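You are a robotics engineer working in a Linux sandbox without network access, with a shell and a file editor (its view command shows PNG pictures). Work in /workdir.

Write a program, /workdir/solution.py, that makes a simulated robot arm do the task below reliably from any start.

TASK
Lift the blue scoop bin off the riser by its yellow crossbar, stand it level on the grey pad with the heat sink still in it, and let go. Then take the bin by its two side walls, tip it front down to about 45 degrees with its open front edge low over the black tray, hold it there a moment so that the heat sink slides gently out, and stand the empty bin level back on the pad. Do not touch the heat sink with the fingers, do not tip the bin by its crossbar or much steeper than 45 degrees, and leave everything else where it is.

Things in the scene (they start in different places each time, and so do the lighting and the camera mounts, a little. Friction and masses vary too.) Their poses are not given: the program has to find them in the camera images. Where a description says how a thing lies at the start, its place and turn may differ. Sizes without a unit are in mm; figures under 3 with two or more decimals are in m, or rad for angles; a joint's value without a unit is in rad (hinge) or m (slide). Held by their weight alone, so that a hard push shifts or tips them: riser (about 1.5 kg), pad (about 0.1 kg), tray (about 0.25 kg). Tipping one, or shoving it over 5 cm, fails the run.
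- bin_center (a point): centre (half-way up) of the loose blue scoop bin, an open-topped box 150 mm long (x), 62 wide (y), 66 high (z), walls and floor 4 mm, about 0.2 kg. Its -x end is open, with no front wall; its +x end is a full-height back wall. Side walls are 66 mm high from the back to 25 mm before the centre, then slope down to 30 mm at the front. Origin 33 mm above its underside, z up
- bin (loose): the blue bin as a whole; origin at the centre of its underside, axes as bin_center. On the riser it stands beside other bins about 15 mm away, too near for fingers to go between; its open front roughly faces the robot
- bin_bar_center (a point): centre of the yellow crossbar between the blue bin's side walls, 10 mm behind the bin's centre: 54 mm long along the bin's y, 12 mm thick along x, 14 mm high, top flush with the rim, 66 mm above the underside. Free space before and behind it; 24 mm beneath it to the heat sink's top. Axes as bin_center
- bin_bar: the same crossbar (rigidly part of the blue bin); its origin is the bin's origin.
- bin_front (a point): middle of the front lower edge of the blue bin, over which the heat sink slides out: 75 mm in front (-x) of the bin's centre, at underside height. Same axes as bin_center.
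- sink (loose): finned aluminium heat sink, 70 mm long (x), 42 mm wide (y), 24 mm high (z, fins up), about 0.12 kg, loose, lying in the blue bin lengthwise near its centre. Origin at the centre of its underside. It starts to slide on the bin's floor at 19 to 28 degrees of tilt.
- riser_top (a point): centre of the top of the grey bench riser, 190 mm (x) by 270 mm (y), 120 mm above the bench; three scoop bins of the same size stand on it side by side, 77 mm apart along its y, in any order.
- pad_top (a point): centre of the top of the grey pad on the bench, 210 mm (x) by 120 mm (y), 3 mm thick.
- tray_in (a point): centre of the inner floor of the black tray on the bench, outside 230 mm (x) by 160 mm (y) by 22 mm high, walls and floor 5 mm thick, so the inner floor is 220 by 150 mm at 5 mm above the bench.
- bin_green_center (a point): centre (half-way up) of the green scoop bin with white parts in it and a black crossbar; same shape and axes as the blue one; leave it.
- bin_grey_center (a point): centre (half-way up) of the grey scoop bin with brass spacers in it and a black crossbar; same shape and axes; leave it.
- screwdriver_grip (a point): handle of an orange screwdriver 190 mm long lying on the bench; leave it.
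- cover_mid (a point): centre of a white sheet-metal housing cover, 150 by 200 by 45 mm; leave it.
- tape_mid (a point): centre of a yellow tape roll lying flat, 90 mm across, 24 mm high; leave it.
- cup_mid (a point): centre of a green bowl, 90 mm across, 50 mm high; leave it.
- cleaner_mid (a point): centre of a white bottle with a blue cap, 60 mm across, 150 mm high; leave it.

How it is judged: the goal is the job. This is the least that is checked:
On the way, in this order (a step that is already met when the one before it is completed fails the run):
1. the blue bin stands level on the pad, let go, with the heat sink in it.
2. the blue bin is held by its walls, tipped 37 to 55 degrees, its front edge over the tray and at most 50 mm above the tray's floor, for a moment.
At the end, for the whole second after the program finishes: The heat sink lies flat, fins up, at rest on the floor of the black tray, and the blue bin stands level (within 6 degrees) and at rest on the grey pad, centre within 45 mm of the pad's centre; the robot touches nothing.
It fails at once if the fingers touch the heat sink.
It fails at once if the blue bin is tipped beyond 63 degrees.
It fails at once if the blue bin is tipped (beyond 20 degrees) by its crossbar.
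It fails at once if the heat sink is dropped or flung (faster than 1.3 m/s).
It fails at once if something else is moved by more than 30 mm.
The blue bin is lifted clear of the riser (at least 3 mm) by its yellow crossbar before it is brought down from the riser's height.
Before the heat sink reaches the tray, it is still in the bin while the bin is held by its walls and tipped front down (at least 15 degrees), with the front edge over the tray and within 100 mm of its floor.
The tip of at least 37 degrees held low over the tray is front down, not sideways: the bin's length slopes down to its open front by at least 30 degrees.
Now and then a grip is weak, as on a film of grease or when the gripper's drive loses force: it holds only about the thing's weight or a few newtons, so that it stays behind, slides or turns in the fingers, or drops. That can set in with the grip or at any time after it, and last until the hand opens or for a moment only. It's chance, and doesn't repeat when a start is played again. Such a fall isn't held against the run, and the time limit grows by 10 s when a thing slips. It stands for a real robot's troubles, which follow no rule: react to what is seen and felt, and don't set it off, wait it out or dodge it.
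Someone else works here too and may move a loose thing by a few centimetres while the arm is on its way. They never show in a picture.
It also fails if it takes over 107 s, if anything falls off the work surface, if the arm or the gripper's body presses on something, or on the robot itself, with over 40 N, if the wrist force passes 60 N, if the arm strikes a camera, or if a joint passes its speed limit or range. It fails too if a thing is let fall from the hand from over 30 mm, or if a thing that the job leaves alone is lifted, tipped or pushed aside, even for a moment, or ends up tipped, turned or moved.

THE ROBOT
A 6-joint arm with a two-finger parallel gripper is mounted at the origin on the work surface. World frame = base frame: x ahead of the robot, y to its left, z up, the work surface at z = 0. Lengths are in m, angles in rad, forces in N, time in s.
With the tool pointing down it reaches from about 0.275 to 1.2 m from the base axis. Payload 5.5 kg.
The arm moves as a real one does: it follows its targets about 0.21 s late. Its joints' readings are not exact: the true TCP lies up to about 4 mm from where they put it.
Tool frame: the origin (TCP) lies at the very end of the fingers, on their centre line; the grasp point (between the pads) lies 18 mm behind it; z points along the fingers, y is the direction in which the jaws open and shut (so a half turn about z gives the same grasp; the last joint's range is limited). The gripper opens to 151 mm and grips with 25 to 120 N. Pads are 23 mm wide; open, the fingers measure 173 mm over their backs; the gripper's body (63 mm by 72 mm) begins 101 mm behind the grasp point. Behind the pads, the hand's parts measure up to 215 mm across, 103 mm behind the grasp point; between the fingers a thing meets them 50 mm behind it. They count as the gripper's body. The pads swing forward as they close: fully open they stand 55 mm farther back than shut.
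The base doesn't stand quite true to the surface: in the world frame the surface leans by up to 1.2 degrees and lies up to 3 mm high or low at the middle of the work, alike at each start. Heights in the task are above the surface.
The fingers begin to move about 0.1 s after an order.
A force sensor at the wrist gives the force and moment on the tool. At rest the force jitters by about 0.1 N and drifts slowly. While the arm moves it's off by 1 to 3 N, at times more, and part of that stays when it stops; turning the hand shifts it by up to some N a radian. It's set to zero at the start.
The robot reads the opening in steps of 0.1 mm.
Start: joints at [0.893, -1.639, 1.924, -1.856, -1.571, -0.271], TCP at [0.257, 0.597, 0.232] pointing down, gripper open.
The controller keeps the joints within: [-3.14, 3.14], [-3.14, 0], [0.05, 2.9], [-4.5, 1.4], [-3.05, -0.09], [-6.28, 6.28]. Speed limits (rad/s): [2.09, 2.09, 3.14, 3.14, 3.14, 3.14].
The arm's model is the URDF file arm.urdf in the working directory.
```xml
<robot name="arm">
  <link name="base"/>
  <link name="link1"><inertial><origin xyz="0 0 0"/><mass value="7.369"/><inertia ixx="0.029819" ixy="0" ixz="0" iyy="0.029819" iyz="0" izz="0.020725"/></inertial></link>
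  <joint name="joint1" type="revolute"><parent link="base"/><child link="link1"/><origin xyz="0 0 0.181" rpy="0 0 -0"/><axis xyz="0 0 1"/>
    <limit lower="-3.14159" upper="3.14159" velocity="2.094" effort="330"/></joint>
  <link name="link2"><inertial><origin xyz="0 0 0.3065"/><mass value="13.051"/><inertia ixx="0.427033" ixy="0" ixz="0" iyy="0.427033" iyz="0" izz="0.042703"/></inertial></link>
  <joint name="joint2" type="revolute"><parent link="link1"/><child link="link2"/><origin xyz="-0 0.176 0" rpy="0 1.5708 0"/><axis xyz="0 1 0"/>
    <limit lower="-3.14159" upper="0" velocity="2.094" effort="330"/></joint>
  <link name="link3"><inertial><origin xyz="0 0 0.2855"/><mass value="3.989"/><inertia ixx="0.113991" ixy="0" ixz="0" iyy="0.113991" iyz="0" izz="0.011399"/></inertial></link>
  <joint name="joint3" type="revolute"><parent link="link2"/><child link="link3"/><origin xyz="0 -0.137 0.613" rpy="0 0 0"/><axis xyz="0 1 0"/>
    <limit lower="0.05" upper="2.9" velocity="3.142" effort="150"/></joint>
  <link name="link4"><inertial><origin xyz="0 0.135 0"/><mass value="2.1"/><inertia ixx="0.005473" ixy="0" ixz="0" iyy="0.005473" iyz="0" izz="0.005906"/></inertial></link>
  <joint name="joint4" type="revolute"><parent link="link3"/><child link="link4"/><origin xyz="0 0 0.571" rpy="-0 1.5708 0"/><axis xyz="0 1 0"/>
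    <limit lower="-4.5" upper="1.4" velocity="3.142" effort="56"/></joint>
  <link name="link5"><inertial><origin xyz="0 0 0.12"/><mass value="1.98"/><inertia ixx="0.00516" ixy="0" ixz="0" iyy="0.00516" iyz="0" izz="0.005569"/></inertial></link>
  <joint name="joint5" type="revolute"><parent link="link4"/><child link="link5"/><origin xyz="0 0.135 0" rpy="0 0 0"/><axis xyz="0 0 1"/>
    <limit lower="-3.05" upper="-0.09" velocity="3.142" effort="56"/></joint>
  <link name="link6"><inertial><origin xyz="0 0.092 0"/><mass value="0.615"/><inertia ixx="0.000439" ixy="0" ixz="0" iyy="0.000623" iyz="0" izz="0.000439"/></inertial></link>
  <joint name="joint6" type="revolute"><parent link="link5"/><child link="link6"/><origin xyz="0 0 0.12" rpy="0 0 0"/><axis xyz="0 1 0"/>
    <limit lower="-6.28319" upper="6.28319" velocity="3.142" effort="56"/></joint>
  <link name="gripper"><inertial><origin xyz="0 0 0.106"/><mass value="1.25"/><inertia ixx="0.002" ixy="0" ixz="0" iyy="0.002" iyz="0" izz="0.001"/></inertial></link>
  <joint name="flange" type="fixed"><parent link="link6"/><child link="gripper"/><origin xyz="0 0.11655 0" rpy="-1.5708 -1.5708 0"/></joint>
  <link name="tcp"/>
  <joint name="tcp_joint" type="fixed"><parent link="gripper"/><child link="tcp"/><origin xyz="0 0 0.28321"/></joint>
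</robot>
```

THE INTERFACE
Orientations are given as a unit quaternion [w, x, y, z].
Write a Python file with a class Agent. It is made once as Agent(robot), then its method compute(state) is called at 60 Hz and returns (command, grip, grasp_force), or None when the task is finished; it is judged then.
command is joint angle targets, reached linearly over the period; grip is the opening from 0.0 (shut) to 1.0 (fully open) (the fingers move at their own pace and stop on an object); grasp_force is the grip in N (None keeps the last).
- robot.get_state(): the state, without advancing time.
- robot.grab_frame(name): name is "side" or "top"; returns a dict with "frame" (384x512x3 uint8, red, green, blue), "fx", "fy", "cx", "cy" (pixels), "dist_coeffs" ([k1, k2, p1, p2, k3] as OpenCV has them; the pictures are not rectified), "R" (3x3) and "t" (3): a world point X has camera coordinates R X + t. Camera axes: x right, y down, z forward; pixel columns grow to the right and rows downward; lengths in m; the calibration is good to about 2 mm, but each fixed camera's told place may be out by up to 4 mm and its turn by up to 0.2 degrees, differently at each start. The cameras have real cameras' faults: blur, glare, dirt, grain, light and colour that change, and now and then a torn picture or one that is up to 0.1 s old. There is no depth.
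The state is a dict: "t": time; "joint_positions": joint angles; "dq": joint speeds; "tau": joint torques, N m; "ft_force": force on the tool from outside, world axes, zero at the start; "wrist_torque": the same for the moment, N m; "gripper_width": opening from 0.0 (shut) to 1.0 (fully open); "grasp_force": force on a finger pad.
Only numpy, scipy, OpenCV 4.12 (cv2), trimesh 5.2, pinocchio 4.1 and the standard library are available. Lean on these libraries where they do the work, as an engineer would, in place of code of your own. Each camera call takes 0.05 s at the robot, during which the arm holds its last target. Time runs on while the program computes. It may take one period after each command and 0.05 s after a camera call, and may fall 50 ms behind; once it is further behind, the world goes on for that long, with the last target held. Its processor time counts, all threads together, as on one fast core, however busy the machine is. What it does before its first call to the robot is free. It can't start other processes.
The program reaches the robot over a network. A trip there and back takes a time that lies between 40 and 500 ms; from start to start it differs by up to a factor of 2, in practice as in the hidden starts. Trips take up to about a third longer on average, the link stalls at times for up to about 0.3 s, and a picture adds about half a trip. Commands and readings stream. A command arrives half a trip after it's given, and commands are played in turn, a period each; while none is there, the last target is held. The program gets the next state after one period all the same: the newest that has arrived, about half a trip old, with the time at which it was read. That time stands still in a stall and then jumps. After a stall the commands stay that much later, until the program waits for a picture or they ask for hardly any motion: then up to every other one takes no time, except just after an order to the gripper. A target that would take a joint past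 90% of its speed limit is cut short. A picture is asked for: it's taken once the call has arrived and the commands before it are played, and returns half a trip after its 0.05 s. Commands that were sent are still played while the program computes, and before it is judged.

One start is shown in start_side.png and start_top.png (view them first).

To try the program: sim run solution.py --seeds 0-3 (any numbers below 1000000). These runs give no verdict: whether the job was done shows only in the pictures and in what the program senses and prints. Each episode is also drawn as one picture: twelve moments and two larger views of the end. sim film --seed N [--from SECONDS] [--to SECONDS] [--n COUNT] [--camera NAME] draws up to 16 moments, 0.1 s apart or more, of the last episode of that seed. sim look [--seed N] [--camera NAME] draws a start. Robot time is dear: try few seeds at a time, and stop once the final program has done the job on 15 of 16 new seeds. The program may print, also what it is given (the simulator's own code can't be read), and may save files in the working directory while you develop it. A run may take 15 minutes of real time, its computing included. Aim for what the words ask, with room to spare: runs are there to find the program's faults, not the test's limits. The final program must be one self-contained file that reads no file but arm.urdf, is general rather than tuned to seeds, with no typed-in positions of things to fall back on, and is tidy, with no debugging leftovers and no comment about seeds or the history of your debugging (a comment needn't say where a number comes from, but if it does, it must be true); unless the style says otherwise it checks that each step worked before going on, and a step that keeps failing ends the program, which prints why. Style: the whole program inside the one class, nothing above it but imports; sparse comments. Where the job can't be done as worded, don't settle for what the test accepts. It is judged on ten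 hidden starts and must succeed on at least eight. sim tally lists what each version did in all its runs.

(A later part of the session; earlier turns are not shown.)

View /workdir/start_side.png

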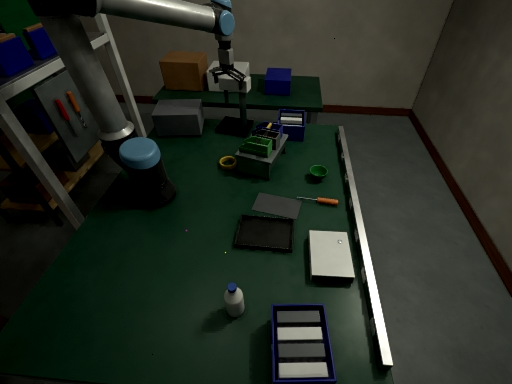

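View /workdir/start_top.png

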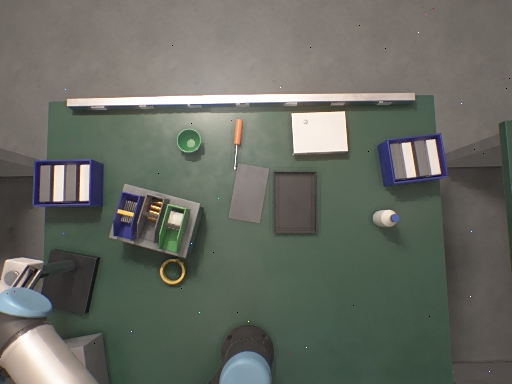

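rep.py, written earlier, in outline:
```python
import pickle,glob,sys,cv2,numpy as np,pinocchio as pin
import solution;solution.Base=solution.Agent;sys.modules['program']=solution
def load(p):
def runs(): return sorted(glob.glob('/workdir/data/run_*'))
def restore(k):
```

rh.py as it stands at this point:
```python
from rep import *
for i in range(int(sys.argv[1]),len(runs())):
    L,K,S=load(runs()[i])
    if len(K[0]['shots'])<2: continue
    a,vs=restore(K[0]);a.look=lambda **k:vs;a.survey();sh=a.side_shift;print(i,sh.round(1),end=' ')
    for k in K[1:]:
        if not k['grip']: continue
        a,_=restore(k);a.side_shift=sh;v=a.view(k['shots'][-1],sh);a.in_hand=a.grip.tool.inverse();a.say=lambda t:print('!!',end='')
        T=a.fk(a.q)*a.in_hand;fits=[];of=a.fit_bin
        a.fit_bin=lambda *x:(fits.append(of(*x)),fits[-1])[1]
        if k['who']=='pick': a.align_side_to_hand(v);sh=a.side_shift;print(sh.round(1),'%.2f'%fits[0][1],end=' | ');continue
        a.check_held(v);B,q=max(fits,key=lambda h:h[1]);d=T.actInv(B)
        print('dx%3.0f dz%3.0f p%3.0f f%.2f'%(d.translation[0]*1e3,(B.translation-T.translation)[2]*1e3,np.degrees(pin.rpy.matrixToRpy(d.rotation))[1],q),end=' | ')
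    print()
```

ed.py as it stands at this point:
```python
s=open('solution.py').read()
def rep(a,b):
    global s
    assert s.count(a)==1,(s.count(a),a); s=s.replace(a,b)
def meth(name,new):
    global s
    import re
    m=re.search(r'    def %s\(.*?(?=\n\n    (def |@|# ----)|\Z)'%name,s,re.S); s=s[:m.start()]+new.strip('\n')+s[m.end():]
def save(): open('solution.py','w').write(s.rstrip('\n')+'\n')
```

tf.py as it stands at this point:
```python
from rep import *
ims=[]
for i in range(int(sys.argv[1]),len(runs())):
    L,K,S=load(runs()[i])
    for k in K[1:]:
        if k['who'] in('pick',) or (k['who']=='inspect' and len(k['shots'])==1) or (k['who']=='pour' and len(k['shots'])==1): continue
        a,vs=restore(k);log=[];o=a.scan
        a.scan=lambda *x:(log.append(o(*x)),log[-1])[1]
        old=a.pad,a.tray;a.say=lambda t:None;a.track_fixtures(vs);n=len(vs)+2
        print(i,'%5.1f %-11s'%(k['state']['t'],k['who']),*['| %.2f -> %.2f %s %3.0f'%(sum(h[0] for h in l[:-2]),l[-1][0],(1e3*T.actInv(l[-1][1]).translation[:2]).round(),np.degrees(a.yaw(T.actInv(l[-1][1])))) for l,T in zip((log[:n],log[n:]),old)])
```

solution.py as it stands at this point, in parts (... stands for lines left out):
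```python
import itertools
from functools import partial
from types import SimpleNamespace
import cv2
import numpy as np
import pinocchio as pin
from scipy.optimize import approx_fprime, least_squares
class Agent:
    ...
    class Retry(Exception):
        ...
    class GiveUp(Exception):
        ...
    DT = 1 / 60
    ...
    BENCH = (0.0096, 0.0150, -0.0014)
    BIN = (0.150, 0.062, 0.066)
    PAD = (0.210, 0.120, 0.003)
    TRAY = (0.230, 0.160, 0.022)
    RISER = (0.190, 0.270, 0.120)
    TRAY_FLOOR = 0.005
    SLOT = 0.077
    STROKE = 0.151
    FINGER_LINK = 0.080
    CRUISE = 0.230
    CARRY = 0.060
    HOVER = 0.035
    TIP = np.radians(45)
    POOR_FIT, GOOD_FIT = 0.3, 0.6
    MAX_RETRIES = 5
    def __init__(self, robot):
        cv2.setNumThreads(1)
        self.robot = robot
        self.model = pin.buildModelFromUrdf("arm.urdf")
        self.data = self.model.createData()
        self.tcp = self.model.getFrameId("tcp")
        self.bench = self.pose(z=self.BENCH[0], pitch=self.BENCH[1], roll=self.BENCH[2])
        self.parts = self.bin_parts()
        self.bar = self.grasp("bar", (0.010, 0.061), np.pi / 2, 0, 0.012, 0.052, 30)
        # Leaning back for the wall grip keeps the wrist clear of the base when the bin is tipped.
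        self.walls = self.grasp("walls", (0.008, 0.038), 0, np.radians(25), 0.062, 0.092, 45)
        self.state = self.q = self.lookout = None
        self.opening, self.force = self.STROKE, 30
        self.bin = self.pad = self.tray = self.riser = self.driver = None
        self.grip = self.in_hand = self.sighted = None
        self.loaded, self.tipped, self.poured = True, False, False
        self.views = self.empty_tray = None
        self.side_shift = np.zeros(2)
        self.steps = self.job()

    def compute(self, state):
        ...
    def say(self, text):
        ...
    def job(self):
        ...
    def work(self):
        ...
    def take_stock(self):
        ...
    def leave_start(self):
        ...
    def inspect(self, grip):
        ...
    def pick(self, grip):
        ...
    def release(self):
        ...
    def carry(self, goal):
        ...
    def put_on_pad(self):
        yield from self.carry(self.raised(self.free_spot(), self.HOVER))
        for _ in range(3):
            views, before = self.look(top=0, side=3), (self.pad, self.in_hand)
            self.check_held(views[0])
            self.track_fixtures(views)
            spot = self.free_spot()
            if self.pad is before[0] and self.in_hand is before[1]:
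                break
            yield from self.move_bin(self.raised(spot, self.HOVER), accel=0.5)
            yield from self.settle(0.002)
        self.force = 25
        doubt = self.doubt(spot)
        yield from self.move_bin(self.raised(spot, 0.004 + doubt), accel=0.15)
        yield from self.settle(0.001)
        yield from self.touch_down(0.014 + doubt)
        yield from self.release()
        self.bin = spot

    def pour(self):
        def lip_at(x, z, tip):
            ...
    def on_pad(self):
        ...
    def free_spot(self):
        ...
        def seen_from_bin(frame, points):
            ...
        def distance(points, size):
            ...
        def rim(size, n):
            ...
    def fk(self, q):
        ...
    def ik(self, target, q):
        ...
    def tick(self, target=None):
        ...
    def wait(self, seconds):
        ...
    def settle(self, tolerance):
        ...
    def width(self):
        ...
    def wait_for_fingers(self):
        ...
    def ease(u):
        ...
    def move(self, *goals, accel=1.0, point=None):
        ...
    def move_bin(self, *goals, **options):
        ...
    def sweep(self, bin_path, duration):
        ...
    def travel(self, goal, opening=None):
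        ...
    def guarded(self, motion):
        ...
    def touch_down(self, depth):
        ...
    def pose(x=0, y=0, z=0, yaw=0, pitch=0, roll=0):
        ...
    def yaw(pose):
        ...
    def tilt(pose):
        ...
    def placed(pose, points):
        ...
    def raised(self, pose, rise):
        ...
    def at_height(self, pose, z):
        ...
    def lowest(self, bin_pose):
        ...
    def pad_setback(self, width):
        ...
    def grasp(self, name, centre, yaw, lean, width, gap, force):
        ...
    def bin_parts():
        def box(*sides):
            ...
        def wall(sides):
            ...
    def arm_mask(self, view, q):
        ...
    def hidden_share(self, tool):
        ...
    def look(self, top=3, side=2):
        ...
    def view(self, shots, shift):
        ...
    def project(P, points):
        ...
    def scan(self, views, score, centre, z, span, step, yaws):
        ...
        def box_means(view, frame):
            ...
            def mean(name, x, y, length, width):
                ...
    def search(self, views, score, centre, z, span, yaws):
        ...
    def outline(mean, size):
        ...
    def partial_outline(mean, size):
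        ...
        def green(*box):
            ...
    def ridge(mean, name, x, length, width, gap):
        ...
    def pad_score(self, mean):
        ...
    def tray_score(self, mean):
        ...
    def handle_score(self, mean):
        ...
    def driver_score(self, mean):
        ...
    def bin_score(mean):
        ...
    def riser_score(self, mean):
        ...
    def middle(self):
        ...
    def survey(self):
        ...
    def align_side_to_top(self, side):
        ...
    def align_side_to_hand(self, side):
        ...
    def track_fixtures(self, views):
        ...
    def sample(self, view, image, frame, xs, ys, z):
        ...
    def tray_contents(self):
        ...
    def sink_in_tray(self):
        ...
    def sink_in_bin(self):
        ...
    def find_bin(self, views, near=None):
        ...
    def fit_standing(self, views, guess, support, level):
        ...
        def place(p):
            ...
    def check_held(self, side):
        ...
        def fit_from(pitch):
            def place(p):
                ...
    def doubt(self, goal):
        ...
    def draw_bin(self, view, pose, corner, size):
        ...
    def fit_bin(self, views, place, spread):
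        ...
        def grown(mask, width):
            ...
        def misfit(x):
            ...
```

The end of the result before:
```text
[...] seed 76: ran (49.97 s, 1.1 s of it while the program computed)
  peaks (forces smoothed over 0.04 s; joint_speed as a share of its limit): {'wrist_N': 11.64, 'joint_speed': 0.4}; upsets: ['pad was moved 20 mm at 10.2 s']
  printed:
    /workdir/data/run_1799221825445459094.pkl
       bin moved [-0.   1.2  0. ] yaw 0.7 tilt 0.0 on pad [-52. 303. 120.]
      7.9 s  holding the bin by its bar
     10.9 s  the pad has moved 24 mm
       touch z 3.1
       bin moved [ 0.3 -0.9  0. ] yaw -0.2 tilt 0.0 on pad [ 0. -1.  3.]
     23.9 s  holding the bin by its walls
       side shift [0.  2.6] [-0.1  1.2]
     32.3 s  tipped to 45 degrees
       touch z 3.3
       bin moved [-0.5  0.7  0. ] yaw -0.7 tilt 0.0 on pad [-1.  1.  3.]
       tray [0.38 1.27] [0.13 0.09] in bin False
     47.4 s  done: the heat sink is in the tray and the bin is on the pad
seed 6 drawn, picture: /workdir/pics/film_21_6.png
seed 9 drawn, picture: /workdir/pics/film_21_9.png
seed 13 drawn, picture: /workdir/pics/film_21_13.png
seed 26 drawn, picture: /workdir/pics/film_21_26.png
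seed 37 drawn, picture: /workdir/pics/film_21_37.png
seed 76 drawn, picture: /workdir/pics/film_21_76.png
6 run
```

```bash
cd /workdir; python - <<'E'
from rep import *
i=[k for k,p in enumerate(runs()) if '1762945858250' in p][0]
L,K,S=load(runs()[i])
for l in L[(L[:,0]>43.5)&(L[:,0]<47.5)][::5]: print('%.2f'%l[0],(l[[3,6]]*1e3).round(1),l[7:10].round(1),l[10:13].round(2),l[13:16].round(2))
ims=[cv2.imread(f'pics/film_21_{s}.png')[775:1025,80:500] for s in (6,9,13,26,37,76)]
cv2.imwrite('/tmp/a.png',cv2.resize(np.vstack([np.hstack(ims[:3]),np.hstack(ims[3:])]),None,fx=1.5,fy=1.5,interpolation=cv2.INTER_CUBIC))
E
sim film --seed 9 --from 21 --to 37 --n 12
```

View /tmp/a.png

```text
43.59 [54.  53.9] [ 0.3 -0.4 -1.8] [ 0.51 -1.59  0.02] [61.21 49.3   0.  ]
43.59 [53.7 53.9] [ 0.3 -0.4 -1.8] [ 0.51 -1.59  0.02] [61.21 49.3   0.  ]
43.59 [52.5 53.9] [ 0.3 -0.4 -1.8] [ 0.51 -1.59  0.02] [61.21 49.3   0.  ]
43.84 [50.3 53.9] [ 0.3 -0.5 -1.6] [ 0.52 -1.59  0.02] [61.21 49.3   0.  ]
43.92 [47.2 53.9] [ 0.4 -0.4 -1.7] [ 0.51 -1.58  0.02] [61.21 49.3   0.  ]
44.00 [43.5 53.9] [ 0.2 -0.5 -1.7] [ 0.51 -1.58  0.02] [61.21 49.3   0.  ]
44.09 [39.5 53.7] [ 0.3 -0.5 -1.5] [ 0.51 -1.57  0.02] [61.21 49.3   0.  ]
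44.16 [35.8 53.2] [ 0.3 -0.6 -1.3] [ 0.52 -1.56  0.01] [61.21 49.3   0.  ]
44.26 [32.7 51.6] [ 0.4 -0.  -1.6] [ 0.52 -1.56  0.01] [61.21 49.3   0.  ]
44.33 [30.6 49.7] [-0.8 -0.4 -2.1] [ 0.52 -1.56 -0.01] [61.21 49.3   0.  ]
44.42 [29.4 46.5] [-0.   0.3 -1.2] [ 0.52 -1.57 -0.  ] [61.21 49.3   0.  ]
44.50 [29.1 43.4] [-0.3  0.  -1.9] [ 0.52 -1.58 -0.01] [61.21 49.3   0.  ]
44.59 [29.1 39.4] [ 0.6 -0.1 -1.9] [ 0.51 -1.58  0.01] [61.21 49.3   0.  ]
44.67 [29.1 36.4] [-0.  -0.3 -2.4] [ 0.51 -1.58 -0.01] [61.21 49.3   0.  ]
44.76 [29.1 33.3] [ 0.4 -0.4 -2.3] [ 0.53 -1.59 -0.  ] [61.21 49.3   0.  ]
44.83 [29.1 31.5] [ 0.2 -0.5 -2.5] [ 0.54 -1.6  -0.02] [61.21 49.3   0.  ]
44.91 [29.1 30.3] [-0.3 -0.2 -2.6] [ 0.53 -1.6  -0.  ] [61.21 49.3   0.  ]
45.01 [29.1 29.5] [-0.1 -0.2 -1.8] [ 0.52 -1.59 -0.  ] [61.21 49.3   0.  ]
45.08 [29.1 29.2] [ 0.2 -0.3 -1.8] [ 0.52 -1.58  0.  ] [61.21 49.3   0.  ]
45.17 [28.9 29.1] [ 0.2 -0.2 -1.6] [ 0.52 -1.58  0.  ] [61.21 49.3   0.  ]
45.25 [28.5 29. ] [ 0.2 -0.2 -1.7] [ 0.51 -1.58  0.01] [61.21 49.3   0.  ]
45.33 [28.2 29. ] [ 0.2 -0.2 -1.7] [ 0.51 -1.58 -0.  ] [61.21 49.3   0.  ]
45.42 [27.9 29. ] [ 0.2 -0.1 -1.7] [ 0.51 -1.57  0.  ] [61.21 49.3   0.  ]
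45.50 [27.8 28.9] [ 0.4 -0.1 -1.6] [ 0.51 -1.57  0.  ] [61.21 49.3   0.  ]
45.58 [27.6 28.7] [ 0.  -0.3 -1.5] [ 0.51 -1.58  0.  ] [61.21 49.3   0.  ]
45.67 [27.3 28.4] [ 0.2  0.1 -1.7] [ 0.52 -1.57  0.01] [61.21 49.3   0.  ]
45.75 [27.  28.1] [ 0.1  0.1 -1.6] [ 0.52 -1.58  0.  ] [61.21 49.3   0.  ]
45.84 [26.7 27.8] [-0.  -0.2 -1.7] [ 0.52 -1.58  0.01] [61.21 49.3   0.  ]
45.92 [26.5 27.6] [ 0.3 -0.2 -1.8] [ 0.53 -1.58  0.  ] [61.21 49.3   0.  ]
46.01 [26.3 27.4] [ 0.  -0.3 -1.5] [ 0.52 -1.58  0.  ] [61.21 49.3   0.  ]
46.08 [26.  27.1] [ 0.  -0.2 -2. ] [ 0.52 -1.58 -0.  ] [61.21 49.3   0.  ]
46.17 [25.8 26.9] [-0.  -0.1 -1.7] [ 0.51 -1.57 -0.01] [61.21 49.3   0.  ]
46.26 [25.5 26.6] [ 0.1 -0.3 -1.8] [ 0.52 -1.58 -0.01] [61.21 49.3   0.  ]
46.33 [25.3 26.4] [-0.2 -0.3 -1.8] [ 0.52 -1.57 -0.02] [61.21 49.3   0.  ]
46.42 [25.1 26.2] [-0.1 -0.2 -2. ] [ 0.52 -1.58 -0.  ] [61.21 49.3   0.  ]
46.50 [24.8 25.9] [-0.1 -0.3 -2.1] [ 0.52 -1.58 -0.01] [61.21 49.3   0.  ]
46.58 [24.5 25.6] [-0.1 -0.2 -1.9] [ 0.53 -1.57 -0.01] [61.21 49.3   0.  ]
46.67 [24.3 25.4] [-0.2 -0.3 -1.9] [ 0.52 -1.58 -0.  ] [61.21 49.3   0.  ]
46.76 [24.  25.1] [-0.3 -0.5 -1.9] [ 0.52 -1.58 -0.  ] [61.21 49.3   0.  ]
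46.83 [23.8 24.9] [-0.1 -0.4 -1.9] [ 0.53 -1.57 -0.01] [61.21 49.3   0.  ]
46.92 [23.6 24.7] [ 0.1 -0.4 -2.2] [ 0.52 -1.58  0.  ] [61.21 49.3   0.  ]
47.00 [23.3 24.4] [-0.1 -0.6 -2. ] [ 0.52 -1.57 -0.  ] [61.21 49.3   0.  ]
47.09 [23.  24.1] [-0.2 -0.4 -2.1] [ 0.52 -1.57 -0.  ] [61.21 49.3   0.  ]
47.17 [22.8 23.9] [-0.3 -0.4 -2.2] [ 0.52 -1.57  0.01] [61.21 49.3   0.  ]
47.25 [22.6 23.7] [-0.2 -0.5 -2.3] [ 0.53 -1.59  0.  ] [61.21 49.3   0.  ]
47.34 [22.4 23.5] [ 0.2 -0.1 -0.3] [ 0.54 -1.26 -0.06] [61.21 49.45  0.  ]
47.42 [23.3 23.3] [0.4 0.2 1.3] [ 0.57 -0.95 -0.13] [61.21 49.58  0.  ]
picture: /workdir/pics/part_1_9.png
```

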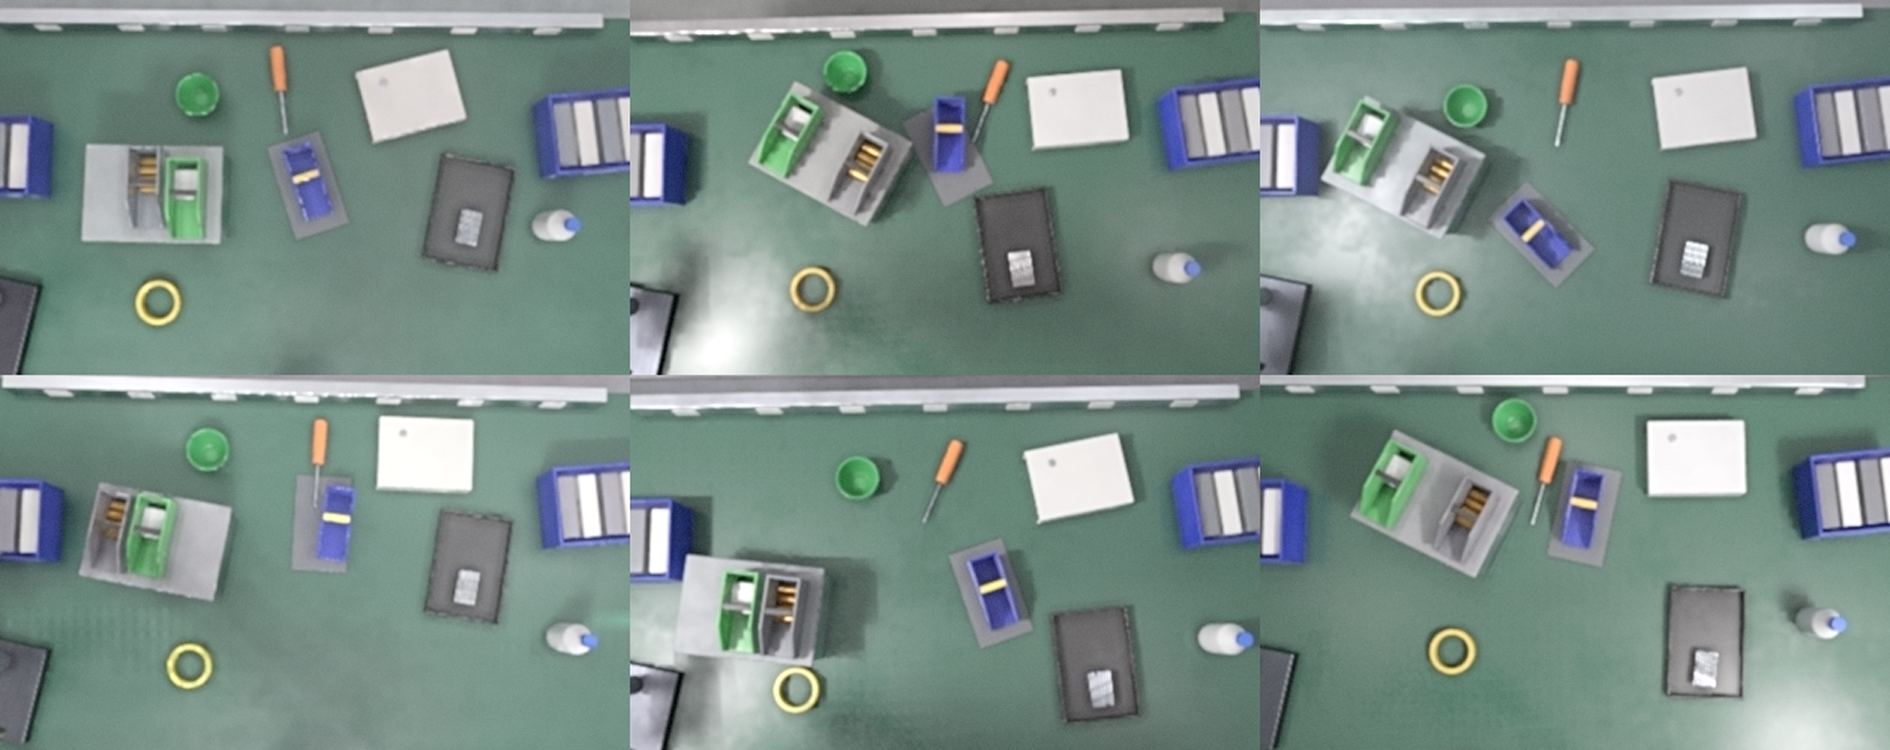

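```bash
cd /workdir; python rh.py 6; python - <<'E'
from ed import *
rep("        self.force = 25\n","")
rep("0.062, 0.092, 45)","0.062, 0.092, 60)");rep("0.012, 0.052, 30)","0.012, 0.052, 40)")
save()
E
cat > drop.py <<'E'
Logged=Agent
class Agent(Logged):
    "dev only: opens the fingers briefly at a chosen moment"
    def compute(s,st):
        r=super().compute(st)
        if r is None: return r
        if not hasattr(s,'n'): s.n=0; s.t0=None
        if s.n==0 and s.grip:
            B=s.fk(st['joint_positions'])*s.in_hand
            if eval(WHEN): s.n=1; s.w=s.width(); print('   DROP at',round(st['t'],1),B.translation.round(3),round(np.degrees(s.tilt(B))))
        if 0<s.n<FOR: s.n+=1; return r[0],(s.w+0.004)/0.151,r[2]
        return r
E
mk(){ (cat solution.py hooks.py; echo "WHEN='''$2'''; FOR=$3"; cat drop.py) > dev$1.py; sim run dev$1.py --seeds $1; }
mk 100 "s.grip is s.bar and np.hypot(*s.pad.actInv(B).translation[:2])<0.06" 20 > o1 &
mk 101 "s.grip is s.walls and s.tilt(B)>0.3" 20 > o2 &
mk 102 "s.grip is s.walls and np.hypot(*s.pad.actInv(B).translation[:2])>0.12" 20 > o3 &
mk 103 "s.grip is s.walls and s.tilt(B)>0.6" 8 > o4 &
wait; cat o1 o2 o3 o4
```

```text
6 [-1.7  0.4] dx  2 dz -3 p  0 f0.96 | dx  3 dz -2 p -0 f0.95 | [-2.6 -0.4] 0.87 | dx  1 dz -2 p -4 f0.72 | dx -4 dz -7 p -1 f0.89 | dx  1 dz -1 p -5 f0.90 | 
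7 [-1.3  1.3] dx  5 dz  2 p -3 f0.89 | [-0.9  0.7] 0.78 | dx -4 dz -0 p -4 f0.84 | dx -2 dz -1 p -1 f0.94 | dx  2 dz -1 p -6 f0.83 | 
8 [1.  0.6] dx -3 dz -0 p  3 f0.69 | [1.3 0.8] 0.65 | dx -5 dz -3 p  6 f0.64 | dx  1 dz  2 p -1 f0.95 | dx  1 dz -5 p -1 f0.74 | 
9 [-1.8  0.9] dx 13 dz -9 p  3 f0.61 | dx 16 dz-12 p  1 f0.60 | [-0.7  0.2] 0.74 | dx -7 dz -1 p -4 f0.70 | dx -4 dz -7 p -7 f0.95 | dx  1 dz -2 p -2 f0.67 | 
10 [1.3 1.1] dx -7 dz  2 p  0 f0.98 | [1.  0.9] 0.94 | dx -1 dz -4 p -0 f0.92 | dx -2 dz -2 p -0 f0.99 | dx -1 dz -2 p -1 f0.97 | 
11 [0.  2.6] dx -1 dz  5 p  1 f0.95 | dx -1 dz  3 p -1 f0.96 | [-0.1  1.2] 0.91 | dx -4 dz -4 p -0 f0.87 | dx -3 dz -4 p  0 f0.96 | dx -0 dz -2 p -1 f0.90 | 
seed 100: ran (54.83 s, 1.26 s of it while the program computed)
  peaks (forces smoothed over 0.04 s; joint_speed as a share of its limit): {'wrist_N': 14.67, 'joint_speed': 0.5}
  printed:
    /workdir/data/run_1799221924350151786.pkl
       bin moved [ 0.  -0.1  0. ] yaw -0.2 tilt 0.0 on pad [ 73. 422. 120.]
      8.8 s  holding the bin by its bar
       DROP at 10.9 [ 0.581 -0.097  0.208] 0
     11.6 s  the bin slipped out of the fingers
       bin moved [  48.  -420.3 -117. ] yaw 22.8 tilt 0.0 on pad [-28.  12.   3.]
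       tray [0.09 0.16] [0.1  0.14] in bin True
       bin moved [ 0.6 -0.5  0. ] yaw 0.7 tilt 0.0 on pad [-28.  11.   3.]
     26.5 s  holding the bin by its walls
       side shift [0.2 0.2] [0.1 1.2]
     35.3 s  tipped to 45 degrees
       touch z 3.4
       bin moved [-1.1 -6.8  0. ] yaw -0.2 tilt 0.0 on pad [-1. -7.  3.]
       tray [0.97 1.06] [0.1  0.14] in bin False
     51.8 s  done: the heat sink is in the tray and the bin is on the pad
seed 100 drawn, picture: /workdir/pics/film_22_100.png
1 run
seed 101: ran (81.79 s, 1.98 s of it while the program computed)
  peaks (forces smoothed over 0.04 s; joint_speed as a share of its limit): {'wrist_N': 10.5, 'joint_speed': 0.46}
  printed:
    /workdir/data/run_1799221924203136550.pkl
       bin moved [ 0.2 -0.3  0. ] yaw -0.1 tilt 0.0 on pad [110. 259. 120.]
      8.4 s  holding the bin by its bar
       touch z 3.4
       bin moved [ 0.3 -0.9  0. ] yaw 0.0 tilt 0.0 on pad [ 0. -1.  3.]
     22.7 s  holding the bin by its walls
       side shift [-0.3  1.9] [-0.2  1.3]
       DROP at 28.3 [ 0.481 -0.334  0.043] 17
     30.9 s  the bin has slid 32 mm and turned 19 degrees in the fingers
     30.9 s  tipped to 26 degrees
       touch z 6.1
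       bin moved [ 4.9 -1.5  0. ] yaw -0.2 tilt 0.0 on pad [ 5. -2.  3.]
       tray [0.27 1.63] [0.06 0.04] in bin False
     45.4 s  the bin has not been tipped out
       bin moved [-0.1 -0.   0. ] yaw -0.1 tilt 0.0 on pad [ 5. -2.  3.]
       tray [0.27 1.63] [0.06 0.04] in bin False
       bin moved [-0.2 -0.1  0. ] yaw 0.3 tilt 0.0 on pad [ 5. -2.  3.]
     55.9 s  holding the bin by its walls
       side shift [-0.2  1.3] [0.  1.4]
     63.9 s  tipped to 45 degrees
       touch z 3.3
       bin moved [ 0.4 -1.7  0. ] yaw 0.5 tilt 0.0 on pad [ 0. -2.  3.]
       tray [0.28 1.63] [0.06 0.04] in bin False
     79.2 s  done: the heat sink is in the tray and the bin is on the pad
seed 101 drawn, picture: /workdir/pics/film_23_101.png
1 run
seed 102: ran (65.63 s, 1.68 s of it while the program computed)
  peaks (forces smoothed over 0.04 s; joint_speed as a share of its limit): {'wrist_N': 13.89, 'joint_speed': 0.45}; upsets: ['pad was moved 26 mm at 22.3 s']
  printed:
    /workdir/data/run_1799221924319081073.pkl
       bin moved [-0.1  1.   0. ] yaw 0.3 tilt 0.0 on pad [ -8. 391. 120.]
      8.7 s  holding the bin by its bar
      9.3 s  the bin slipped out of the fingers
       bin moved [ 3.4 -1.2  0. ] yaw -0.7 tilt 0.0 on pad [ -5. 389. 120.]
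       tray [0.07 0.05] [0.06 0.02] in bin True
       bin moved [-0.1  0.8  0. ] yaw 0.4 tilt 0.0 on pad [ -4. 390. 120.]
     19.9 s  holding the bin by its bar
     23.2 s  the pad has moved 29 mm
       touch z 3.2
       bin moved [ 4.3 -2.7  0. ] yaw -1.0 tilt 0.0 on pad [ 4. -3.  3.]
     37.2 s  holding the bin by its walls
       side shift [-0.9  3.2] [-1.7  1.4]
       DROP at 39.4 [ 0.572 -0.227  0.06 ] 0
     40.1 s  the bin has slid 41 mm and turned 9 degrees in the fingers
     46.8 s  tipped to 45 degrees
       touch z 4.1
       bin moved [0.4 2.7 0. ] yaw -3.7 tilt 0.0 on pad [0. 3. 3.]
       tray [0.33 0.73] [0.06 0.02] in bin False
     62.7 s  done: the heat sink is in the tray and the bin is on the pad
seed 102 drawn, picture: /workdir/pics/film_25_102.png
1 run
seed 103: ran (89.02 s, 2.08 s of it while the program computed)
  peaks (forces smoothed over 0.04 s; joint_speed as a share of its limit): {'wrist_N': 10.05, 'joint_speed': 0.7}; upsets: ['pad was moved 18 mm at 9.4 s']
  printed:
    /workdir/data/run_1799221924331299812.pkl
       bin moved [-0.1  0.8  0. ] yaw 1.0 tilt 0.0 on pad [-253.  269.  120.]
      7.4 s  holding the bin by its bar
       touch z 11.7
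       bin moved [-0. -1.  0.] yaw -0.0 tilt 0.0 on pad [-0. -1.  3.]
     21.2 s  holding the bin by its walls
       side shift [-1.7  1. ] [-1.9 -0.9]
     24.1 s  the pad has moved 19 mm
       DROP at 28.2 [ 0.526 -0.307  0.065] 34
     28.6 s  the bin slipped out of the fingers
       bin moved [ -24.7 -374.3    7.7] yaw -0.7 tilt 5.7 on pad [ -36. -357.   11.]
       tray [0.67 1.46] [0.04 0.16] in bin False
       bin moved [-5.2 -0.8 -7.2] yaw 0.2 tilt 0.0 on pad [ -41. -357.    3.]
     42.3 s  holding the bin by its bar
     44.9 s  the tray has moved 14 mm
       touch z -4.1
       bin moved [0.5 0.6 0. ] yaw -0.1 tilt 0.0 on pad [0. 1. 3.]
       tray [0.66 1.31] [0.04 0.16] in bin False
       bin moved [-0.  -0.2  0. ] yaw -0.0 tilt 0.0 on pad [0. 0. 3.]
     63.4 s  holding the bin by its walls
       side shift [-1.9 -0.9] [-1.3 -0.9]
     71.8 s  tipped to 45 degrees
       touch z 3.4
       bin moved [-0.3  4.7  0. ] yaw -0.1 tilt 0.0 on pad [-1.  5.  3.]
       tray [0.67 1.27] [0.04 0.16] in bin False
     86.5 s  done: the heat sink is in the tray and the bin is on the pad
seed 103 drawn, picture: /workdir/pics/film_24_103.png
1 run
```

```bash
cd /workdir; python - <<'E'
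from rep import *
ix=lambda t:[k for k,p in enumerate(runs()) if t in p][0]
i=ix('924319081073');L,K,S=load(runs()[i]);print(i)
for l in L[(L[:,0]>8.3)&(L[:,0]<9.6)][::3]: print('%.2f'%l[0],(l[[3,6]]*1e3).round(1),l[7:10].round(1),l[10:13].round(2),l[13:16].round(2))
i=ix('924331299812');L,K,S=load(runs()[i]);print(i)
for l in L[(L[:,0]>7.2)&(L[:,0]<16)][::8]: print('%.2f'%l[0],(l[[3,6]]*1e3).round(1),l[7:10].round(1),l[10:13].round(2),l[13:16].round(2))
E
python tf.py 12; python rep.py 14
```

View /tmp/a.png

```text
13
8.32 [162.8 162.8] [ 0.3  0.2 -0.1] [ 0.01 -0.05  0.  ] [42.96  0.    0.  ]
8.37 [162.8 162.8] [ 0.3  0.3 -0.1] [ 0.01 -0.05 -0.  ] [36.38  0.    0.  ]
8.42 [162.8 162.8] [ 0.3  0.3 -0.2] [ 0.   -0.06 -0.  ] [28.31  0.    0.  ]
8.47 [162.8 162.8] [ 0.3  0.2 -0.1] [ 0.01 -0.05 -0.01] [20.36  0.    0.  ]
8.53 [162.8 162.8] [ 2.3 -3.7 20.7] [-1.13 -0.39 -0.12] [11.17 16.56  0.  ]
8.57 [162.8 163.2] [0.2 0.  2.3] [ 0.03 -0.01  0.01] [ 9.56 42.27  0.  ]
8.62 [162.8 163.2] [0.5 0.2 3.7] [ 0.03 -0.09  0.01] [ 9.56 42.49  0.  ]
8.68 [162.8 163.2] [0.3 0.1 3.7] [ 0.02 -0.08  0.  ] [ 9.56 42.49  0.  ]
8.72 [162.8 163.2] [0.3 0.2 3.5] [ 0.04 -0.12 -0.05] [ 9.56 42.45  0.  ]
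8.77 [163.4 163.2] [0.5 0.1 3.5] [ 0.03 -0.16 -0.04] [ 9.56 42.34  0.  ]
8.81 [165.7 163. ] [ 1.4 -0.   1. ] [-0.03 -0.43 -0.  ] [11.3  13.62  0.  ]
8.88 [170.4 162.9] [0.9 0.2 0.8] [-0.04 -0.36 -0.  ] [11.55  8.62  0.  ]
8.92 [177.5 162.9] [0.7 0.2 0.9] [-0.03 -0.35  0.  ] [11.55  8.34  0.  ]
8.97 [186.7 163. ] [0.9 0.2 0.7] [-0.01 -0.41 -0.  ] [11.55  8.26  0.  ]
9.03 [197.5 163. ] [ 0.6  0.1 -0.7] [-0.02 -0.28  0.  ] [11.55  8.08  0.  ]
9.07 [209.  163.5] [ 0.8 -0.6 -1.3] [-0.09 -0.27  0.  ] [11.55  7.95  0.  ]
9.12 [220.3 165.1] [ 0.6 -0.5 -1.2] [-0.1  -0.27  0.  ] [11.55  7.58  0.  ]
9.18 [230.5 168.2] [ 1.2 -0.7 -1.4] [-0.11 -0.27  0.  ] [11.55  6.91  0.  ]
9.22 [239.  172.9] [-1.2 -1.8 -2.7] [-0.1  -0.23 -0.  ] [11.55  6.01  0.  ]
9.28 [245.2 179.4] [-1.1 -0.8 -0.3] [ 0.01 -0.02  0.  ] [11.55  5.01  0.  ]
9.32 [249.  186.1] [-1.1  0.9 -0.3] [ 0.12  0.18 -0.  ] [10.93  6.18  0.  ]
9.38 [249.  196.8] [-0.3  0.5 -0.8] [ 0.   -0.05 -0.  ] [0.5 0.  0. ]
9.42 [249.  204.9] [0.8 0.4 0.3] [ 0.01 -0.05  0.01] [0. 0. 0.]
9.47 [249.  214.7] [-0.2  0.5  0.1] [ 0.01 -0.06  0.01] [0. 0. 0.]
9.52 [249.  223.8] [ 1.3 -0.3  1.6] [ 0.   -0.05 -0.  ] [0. 0. 0.]
9.57 [249.  232.8] [0.7 0.3 0.9] [ 0.   -0.05  0.  ] [0. 0. 0.]
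14
7.21 [162.8 163.3] [ 0.9  0.4 -0.9] [ 0.21 -0.15 -0.01] [ 9.68 41.05  0.  ]
7.33 [162.8 163.2] [0.7 0.4 3.6] [ 0.14 -0.17 -0.01] [ 9.68 41.76  0.  ]
7.47 [163.4 163.2] [0.8 0.5 3.6] [ 0.14 -0.17 -0.01] [ 9.68 41.76  0.  ]
7.60 [174.9 163.2] [0.7 0.4 3.6] [ 0.15 -0.19 -0.01] [ 9.68 41.76  0.  ]
7.74 [201.3 163.9] [-0.3 -0.3 -5. ] [-0.03  0.01  0.  ] [ 9.68 40.62  0.  ]
7.88 [230.5 172.7] [-0.2  0.4 -1. ] [-0.03 -0.02 -0.01] [ 9.68 38.89  0.  ]
8.00 [248.  191.8] [ 0.1  0.4 -2.6] [ 0.04 -0.02  0.  ] [ 8.44 46.28  0.  ]
8.13 [250.8 217.5] [-1.5 -0.4 -3.7] [ 0.05 -0.04  0.01] [ 8.44 46.31  0.  ]
8.28 [250.8 238.5] [-0.6 -0.2 -2.2] [ 0.12  0.03 -0.01] [ 8.44 46.33  0.  ]
8.40 [250.8 246.6] [-2.   0.7 -1.6] [0.27 0.12 0.01] [ 8.44 46.33  0.  ]
8.53 [250.8 249.3] [ 0.   3.4 -2. ] [ 0.35  0.17 -0.01] [ 8.44 46.27  0.  ]
8.67 [250.8 250.2] [ 0.5  1.5 -6. ] [ 0.36  0.15 -0.  ] [ 8.44 46.28  0.  ]
8.81 [250.8 250.4] [-0.6  2.2 -6. ] [0.28 0.1  0.01] [ 8.44 46.28  0.  ]
8.94 [250.8 250.5] [-2.6  0.9 -3.3] [0.13 0.02 0.  ] [ 8.44 46.28  0.  ]
9.07 [250.8 250.5] [ 2.6  1.9 -2. ] [-0.02 -0.07  0.  ] [ 8.44 46.3   0.  ]
9.21 [250.8 250.6] [ 0.4 -1.5 -6.2] [-0.16 -0.16  0.01] [ 8.44 46.3   0.  ]
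9.33 [248.9 250.6] [ 0.2  0.  -2.7] [-0.26 -0.2   0.02] [ 8.44 46.3   0.  ]
9.47 [234.2 250.4] [ 1.1 -2.6 -5. ] [-0.31 -0.22  0.01] [ 8.44 46.3   0.  ]
9.60 [203.  248.5] [-1.7 -2.7 -1.9] [-0.25 -0.18  0.02] [ 8.44 46.32  0.  ]
9.74 [161.7 236.5] [-0.3  0.9 -2.3] [-0.1  -0.08 -0.01] [ 8.44 46.33  0.  ]
9.87 [121.5 213.1] [-0.2  1.9 -1.8] [-0.04 -0.06 -0.01] [ 8.44 46.33  0.  ]
10.01 [ 93.2 175. ] [ 2.   0.4 -3.5] [ 0.02 -0.06  0.  ] [ 8.44 46.32  0.  ]
10.14 [ 81.7 136.7] [ 1.   0.3 -3.2] [ 0.04 -0.06  0.  ] [ 8.44 46.3   0.  ]
10.28 [ 80.8 106.2] [-0.7 -1.6 -4.3] [ 0.02 -0.04  0.01] [ 8.44 46.29  0.  ]
10.40 [80.8 89.9] [ 0.4 -0.6 -6.3] [ 0.03 -0.03  0.01] [ 8.44 46.29  0.  ]
10.54 [80.8 83. ] [-0.   0.4 -4.5] [ 0.02 -0.03 -0.01] [ 8.44 46.29  0.  ]
11.26 [80.4 80.5] [-0.4 -0.1 -3.6] [ 0.02 -0.03  0.  ] [ 8.44 46.29  0.  ]
11.39 [78.1 80.4] [-0.4  0.2 -3.5] [ 0.03 -0.03  0.01] [ 8.44 46.29  0.  ]
11.52 [73.3 80.1] [-0.2  0.  -3.4] [ 0.02 -0.02  0.  ] [ 8.44 46.29  0.  ]
11.66 [67.1 78.2] [-0.2  0.2 -4. ] [ 0.01 -0.03  0.01] [ 8.44 46.29  0.  ]
11.79 [61.1 74.3] [-0.5 -0.3 -2.9] [ 0.03 -0.05  0.01] [ 8.44 46.29  0.  ]
11.92 [57.  69.2] [-0.5  0.2 -3.9] [ 0.03 -0.02  0.01] [ 8.44 46.29  0.  ]
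12.05 [55.4 63.5] [ 0.1 -1.2 -4.5] [ 0.02 -0.04  0.  ] [ 8.44 46.29  0.  ]
12.18 [55.3 58.9] [-0.2  0.1 -3.8] [ 0.02 -0.04  0.  ] [ 8.44 46.29  0.  ]
12.32 [55.3 56.2] [-0.2 -0.1 -3.5] [ 0.03 -0.04 -0.01] [ 8.44 46.29  0.  ]
12.45 [55.3 55.4] [ 0.3  0.3 -3.2] [ 0.03 -0.05 -0.  ] [ 8.44 46.29  0.  ]
12.58 [55.1 55.1] [ 0.   0.1 -3.5] [ 0.04 -0.04 -0.  ] [ 8.44 46.29  0.  ]
12.72 [54.6 55. ] [-0.2  0.1 -3.5] [ 0.03 -0.04  0.  ] [ 8.44 46.29  0.  ]
12.85 [54.1 54.9] [-0.1  0.2 -3.5] [ 0.04 -0.04 -0.  ] [ 8.44 46.29  0.  ]
12.99 [53.5 54.6] [-0.3  0.5 -0.8] [ 0.15  0.1  -0.01] [ 8.44 46.69  0.  ]
13.12 [54.5 54.3] [-0.7  1.1  3.3] [ 0.26  0.3  -0.02] [ 8.44 47.21  0.05]
13.26 [54.5 54.3] [-0.  -0.9 -0.4] [-0.24 -0.01  0.02] [10.06 28.65  0.05]
13.38 [54.5 54.3] [-0.1  0.4  0. ] [ 0.01 -0.04  0.01] [29.43  0.    0.05]
13.52 [54.5 54.5] [-0.1  0.2  0.1] [ 0.01 -0.04  0.01] [50.53  0.    0.05]
13.65 [54.5 54.5] [-0.1  0.  -0. ] [ 0.   -0.04  0.01] [52.02  0.    0.05]
13.79 [54.8 54.5] [-0.1  0.2 -0.1] [ 0.   -0.05  0.01] [52.02  0.    0.05]
13.93 [64.  54.5] [-0.2  0.  -0. ] [ 0.   -0.05  0.01] [52.02  0.    0.05]
14.05 [89.1 55.1] [-0.7  0.5 -1.1] [ 0.01 -0.05  0.  ] [52.02  0.    0.05]
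14.18 [120.5  62. ] [ 0.  -0.2 -1.6] [ 0.   -0.02 -0.  ] [52.02  0.    0.05]
14.32 [143.2  80.7] [-0.5  1.4 -0.5] [ 0.01 -0.03  0.  ] [52.02  0.    0.05]
14.46 [150.  109.1] [-0.8  0.3  0.2] [-0.   -0.03  0.  ] [52.02  0.    0.05]
14.59 [150.  129.5] [ 1.  -0.1 -0.3] [ 0.01 -0.03  0.  ] [52.02  0.    0.09]
14.72 [150.  142.5] [0.1 0.3 0.7] [ 0.   -0.04 -0.  ] [52.02  0.    0.09]
14.86 [150.  147.8] [-0.4  0.1 -0.2] [ 0.   -0.02  0.  ] [67.67  0.    0.09]
14.99 [150.  149.4] [ 0.6 -0.4  0.1] [-0.01 -0.01 -0.01] [89.03  0.    0.09]
15.12 [150.  149.8] [-0.9  0.6 -0.7] [ 0.   -0.03  0.  ] [92.01  0.    0.09]
15.25 [150.  149.8] [-1.5  0.   0.3] [ 0.02 -0.13  0.01] [92.01  0.    0.09]
15.39 [150.  149.9] [-0.6  0.3  0.3] [ 0.04 -0.31 -0.  ] [92.01  0.    0.09]
15.53 [150.  149.8] [-1.   0.5  0.8] [ 0.03 -0.54 -0.01] [92.01  0.    0.09]
15.66 [150.  149.6] [-2.   0.3  1.1] [-0.01 -0.84 -0.01] [92.01  0.    0.09]
15.79 [150.  149.5] [ 1.   0.4 -1.4] [-0.13 -1.12 -0.02] [92.01  0.    0.09]
15.92 [150.  149.3] [ 0.2  1.6 -1.2] [-0.29 -1.38 -0.02] [92.01  0.    0.09]
12  11.4 put_on_pad  | 0.54 -> 0.54 [2. 3.]  -0 | 0.81 -> 0.81 [-0. -7.]  -1
12  18.6 inspect     | 0.79 -> 0.78 [2. 2.]  -0 | 0.87 -> 0.86 [ 0. -5.]  -1
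12  25.2 pour        | 0.88 -> 0.87 [-0.  2.]  -0 | 0.66 -> 0.64 [ 0. -8.]  -1
12  36.3 put_on_pad  | 0.54 -> 0.54 [-0.  2.]  -0 | 0.78 -> 0.81 [ 0. -8.]  -1
12  45.4 take_stock  | 0.82 -> 0.82 [ 2. -0.]  -0 | 1.01 -> 0.98 [-0. -3.]   0
12  46.6 take_stock  | 0.76 -> 0.76 [0. 0.]  -0 | 1.02 -> 0.98 [-0. -3.]   0
12  51.8 inspect     | 0.75 -> 0.75 [0. 0.]  -0 | 0.86 -> 0.87 [ 0. -8.]  -1
12  58.4 pour        | 0.87 -> 0.87 [-0.  2.]   1 | 0.66 -> 0.63 [ 0. -8.]  -2
12  69.3 put_on_pad  | 0.53 -> 0.53 [-0.  2.]  -0 | 0.79 -> 0.81 [ 0. -8.]  -1
12  79.2 take_stock  | 0.83 -> 0.82 [0. 0.]  -0 | 1.02 -> 0.99 [-0. -3.]   0
13  12.3 take_stock  | 1.02 -> 0.99 [-0.  2.]   0 | 0.93 -> 0.93 [ 0. -2.]   0
13  23.2 put_on_pad  | 0.13 -> 0.32 [-28.   7.]  -1 | 0.50 -> 0.49 [-0. -5.]   0
13  24.9 put_on_pad  | 0.28 -> 0.28 [0. 0.]   1 | 0.50 -> 0.49 [-0. -5.]   0
13  32.6 inspect     | 0.45 -> 0.45 [-2. -2.]   2 | 0.52 -> 0.52 [-0. -5.]   0
13  40.1 pour        | 0.55 -> 0.55 [ 3. -5.]   1 | 0.51 -> 0.50 [  5. -10.]  -1
13  52.7 put_on_pad  | 0.28 -> 0.29 [ 8. -8.]   1 | 0.47 -> 0.51 [  5. -12.]  -1
13  62.7 take_stock  | 0.79 -> 0.77 [ 3. -5.]   1 | 0.90 -> 0.85 [ 3. -7.]  -1
14  10.6 put_on_pad  | 0.48 -> 0.52 [  5. -12.]   1 | 0.69 -> 0.69 [-0. -5.]  -1
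14  17.1 inspect     | 0.61 -> 0.70 [  3. -15.]   1 | 0.99 -> 0.96 [-0. -5.]  -1
14  24.1 pour        | 0.33 -> 0.61 [  5. -18.]   1 | 0.65 -> 0.61 [  3. -12.]   0
14  33.8 take_stock  | 0.96 -> 0.94 [ 0. -2.]   0 | 1.15 -> 1.10 [ 3. -0.]   0
14  44.9 put_on_pad  | 0.53 -> 0.53 [ 2. -5.]   0 | 0.57 -> 0.71 [  5. -13.]  -1
14  54.8 take_stock  | 1.04 -> 0.98 [ 2. -2.]   0 | 1.09 -> 0.98 [-3. 12.]   1
14  59.3 inspect     | 0.79 -> 0.75 [-0. -2.]  -1 | 0.97 -> 0.90 [-2.  2.]   0
14  66.3 pour        | 0.59 -> 0.57 [0. 0.]   0 | 0.75 -> 0.61 [-2. -0.]   1
14  77.6 put_on_pad  | 0.52 -> 0.52 [ 0. -7.]   0 | 0.71 -> 0.71 [-2. -0.]   1
14  86.5 take_stock  | 1.06 -> 0.99 [ 0. -2.]   0 | 1.10 -> 0.98 [-3.  0.]   1
15  16.5 take_stock  | 1.06 -> 1.05 [-2.  4.]  -2 | 0.91 -> 0.91 [0. 0.]   1
15  21.9 inspect     | 0.56 -> 0.56 [-0.  2.]   0 | 0.34 -> 0.34 [ 2. -3.]   1
15  29.4 pour        | 0.73 -> 0.71 [-2.  2.]  -1 | 0.44 -> 0.44 [0. 2.]   0
15  41.1 put_on_pad  | 0.37 -> 0.37 [-2.  5.]   1 | 0.29 -> 0.29 [2. 2.]   0
15  51.8 take_stock  | 1.01 -> 0.99 [-0.  2.]   0 | 0.93 -> 0.93 [0. 0.]   1
14 put_on_pad [-3.7 -0.  -5.4] [ 0.  -0.1  0. ] fit 0.96
14 pour [-4.2  0.   0.3] [ 0.  -2.6 -0. ] fit 0.88
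14 put_on_pad [ 5.3 -0.   7.3] [ 0.  -4.4 -0. ] fit 0.97
14 pour [-5.4 -0.  -1.2] [ 0.  -0.2  0. ] fit 0.90
14 pour [-3.4 -0.   1.2] [ 0. -0.  0.] fit 0.95
14 put_on_pad [-1.2 -0.  -2. ] [ 0.  -0.7  0. ] fit 0.93
```

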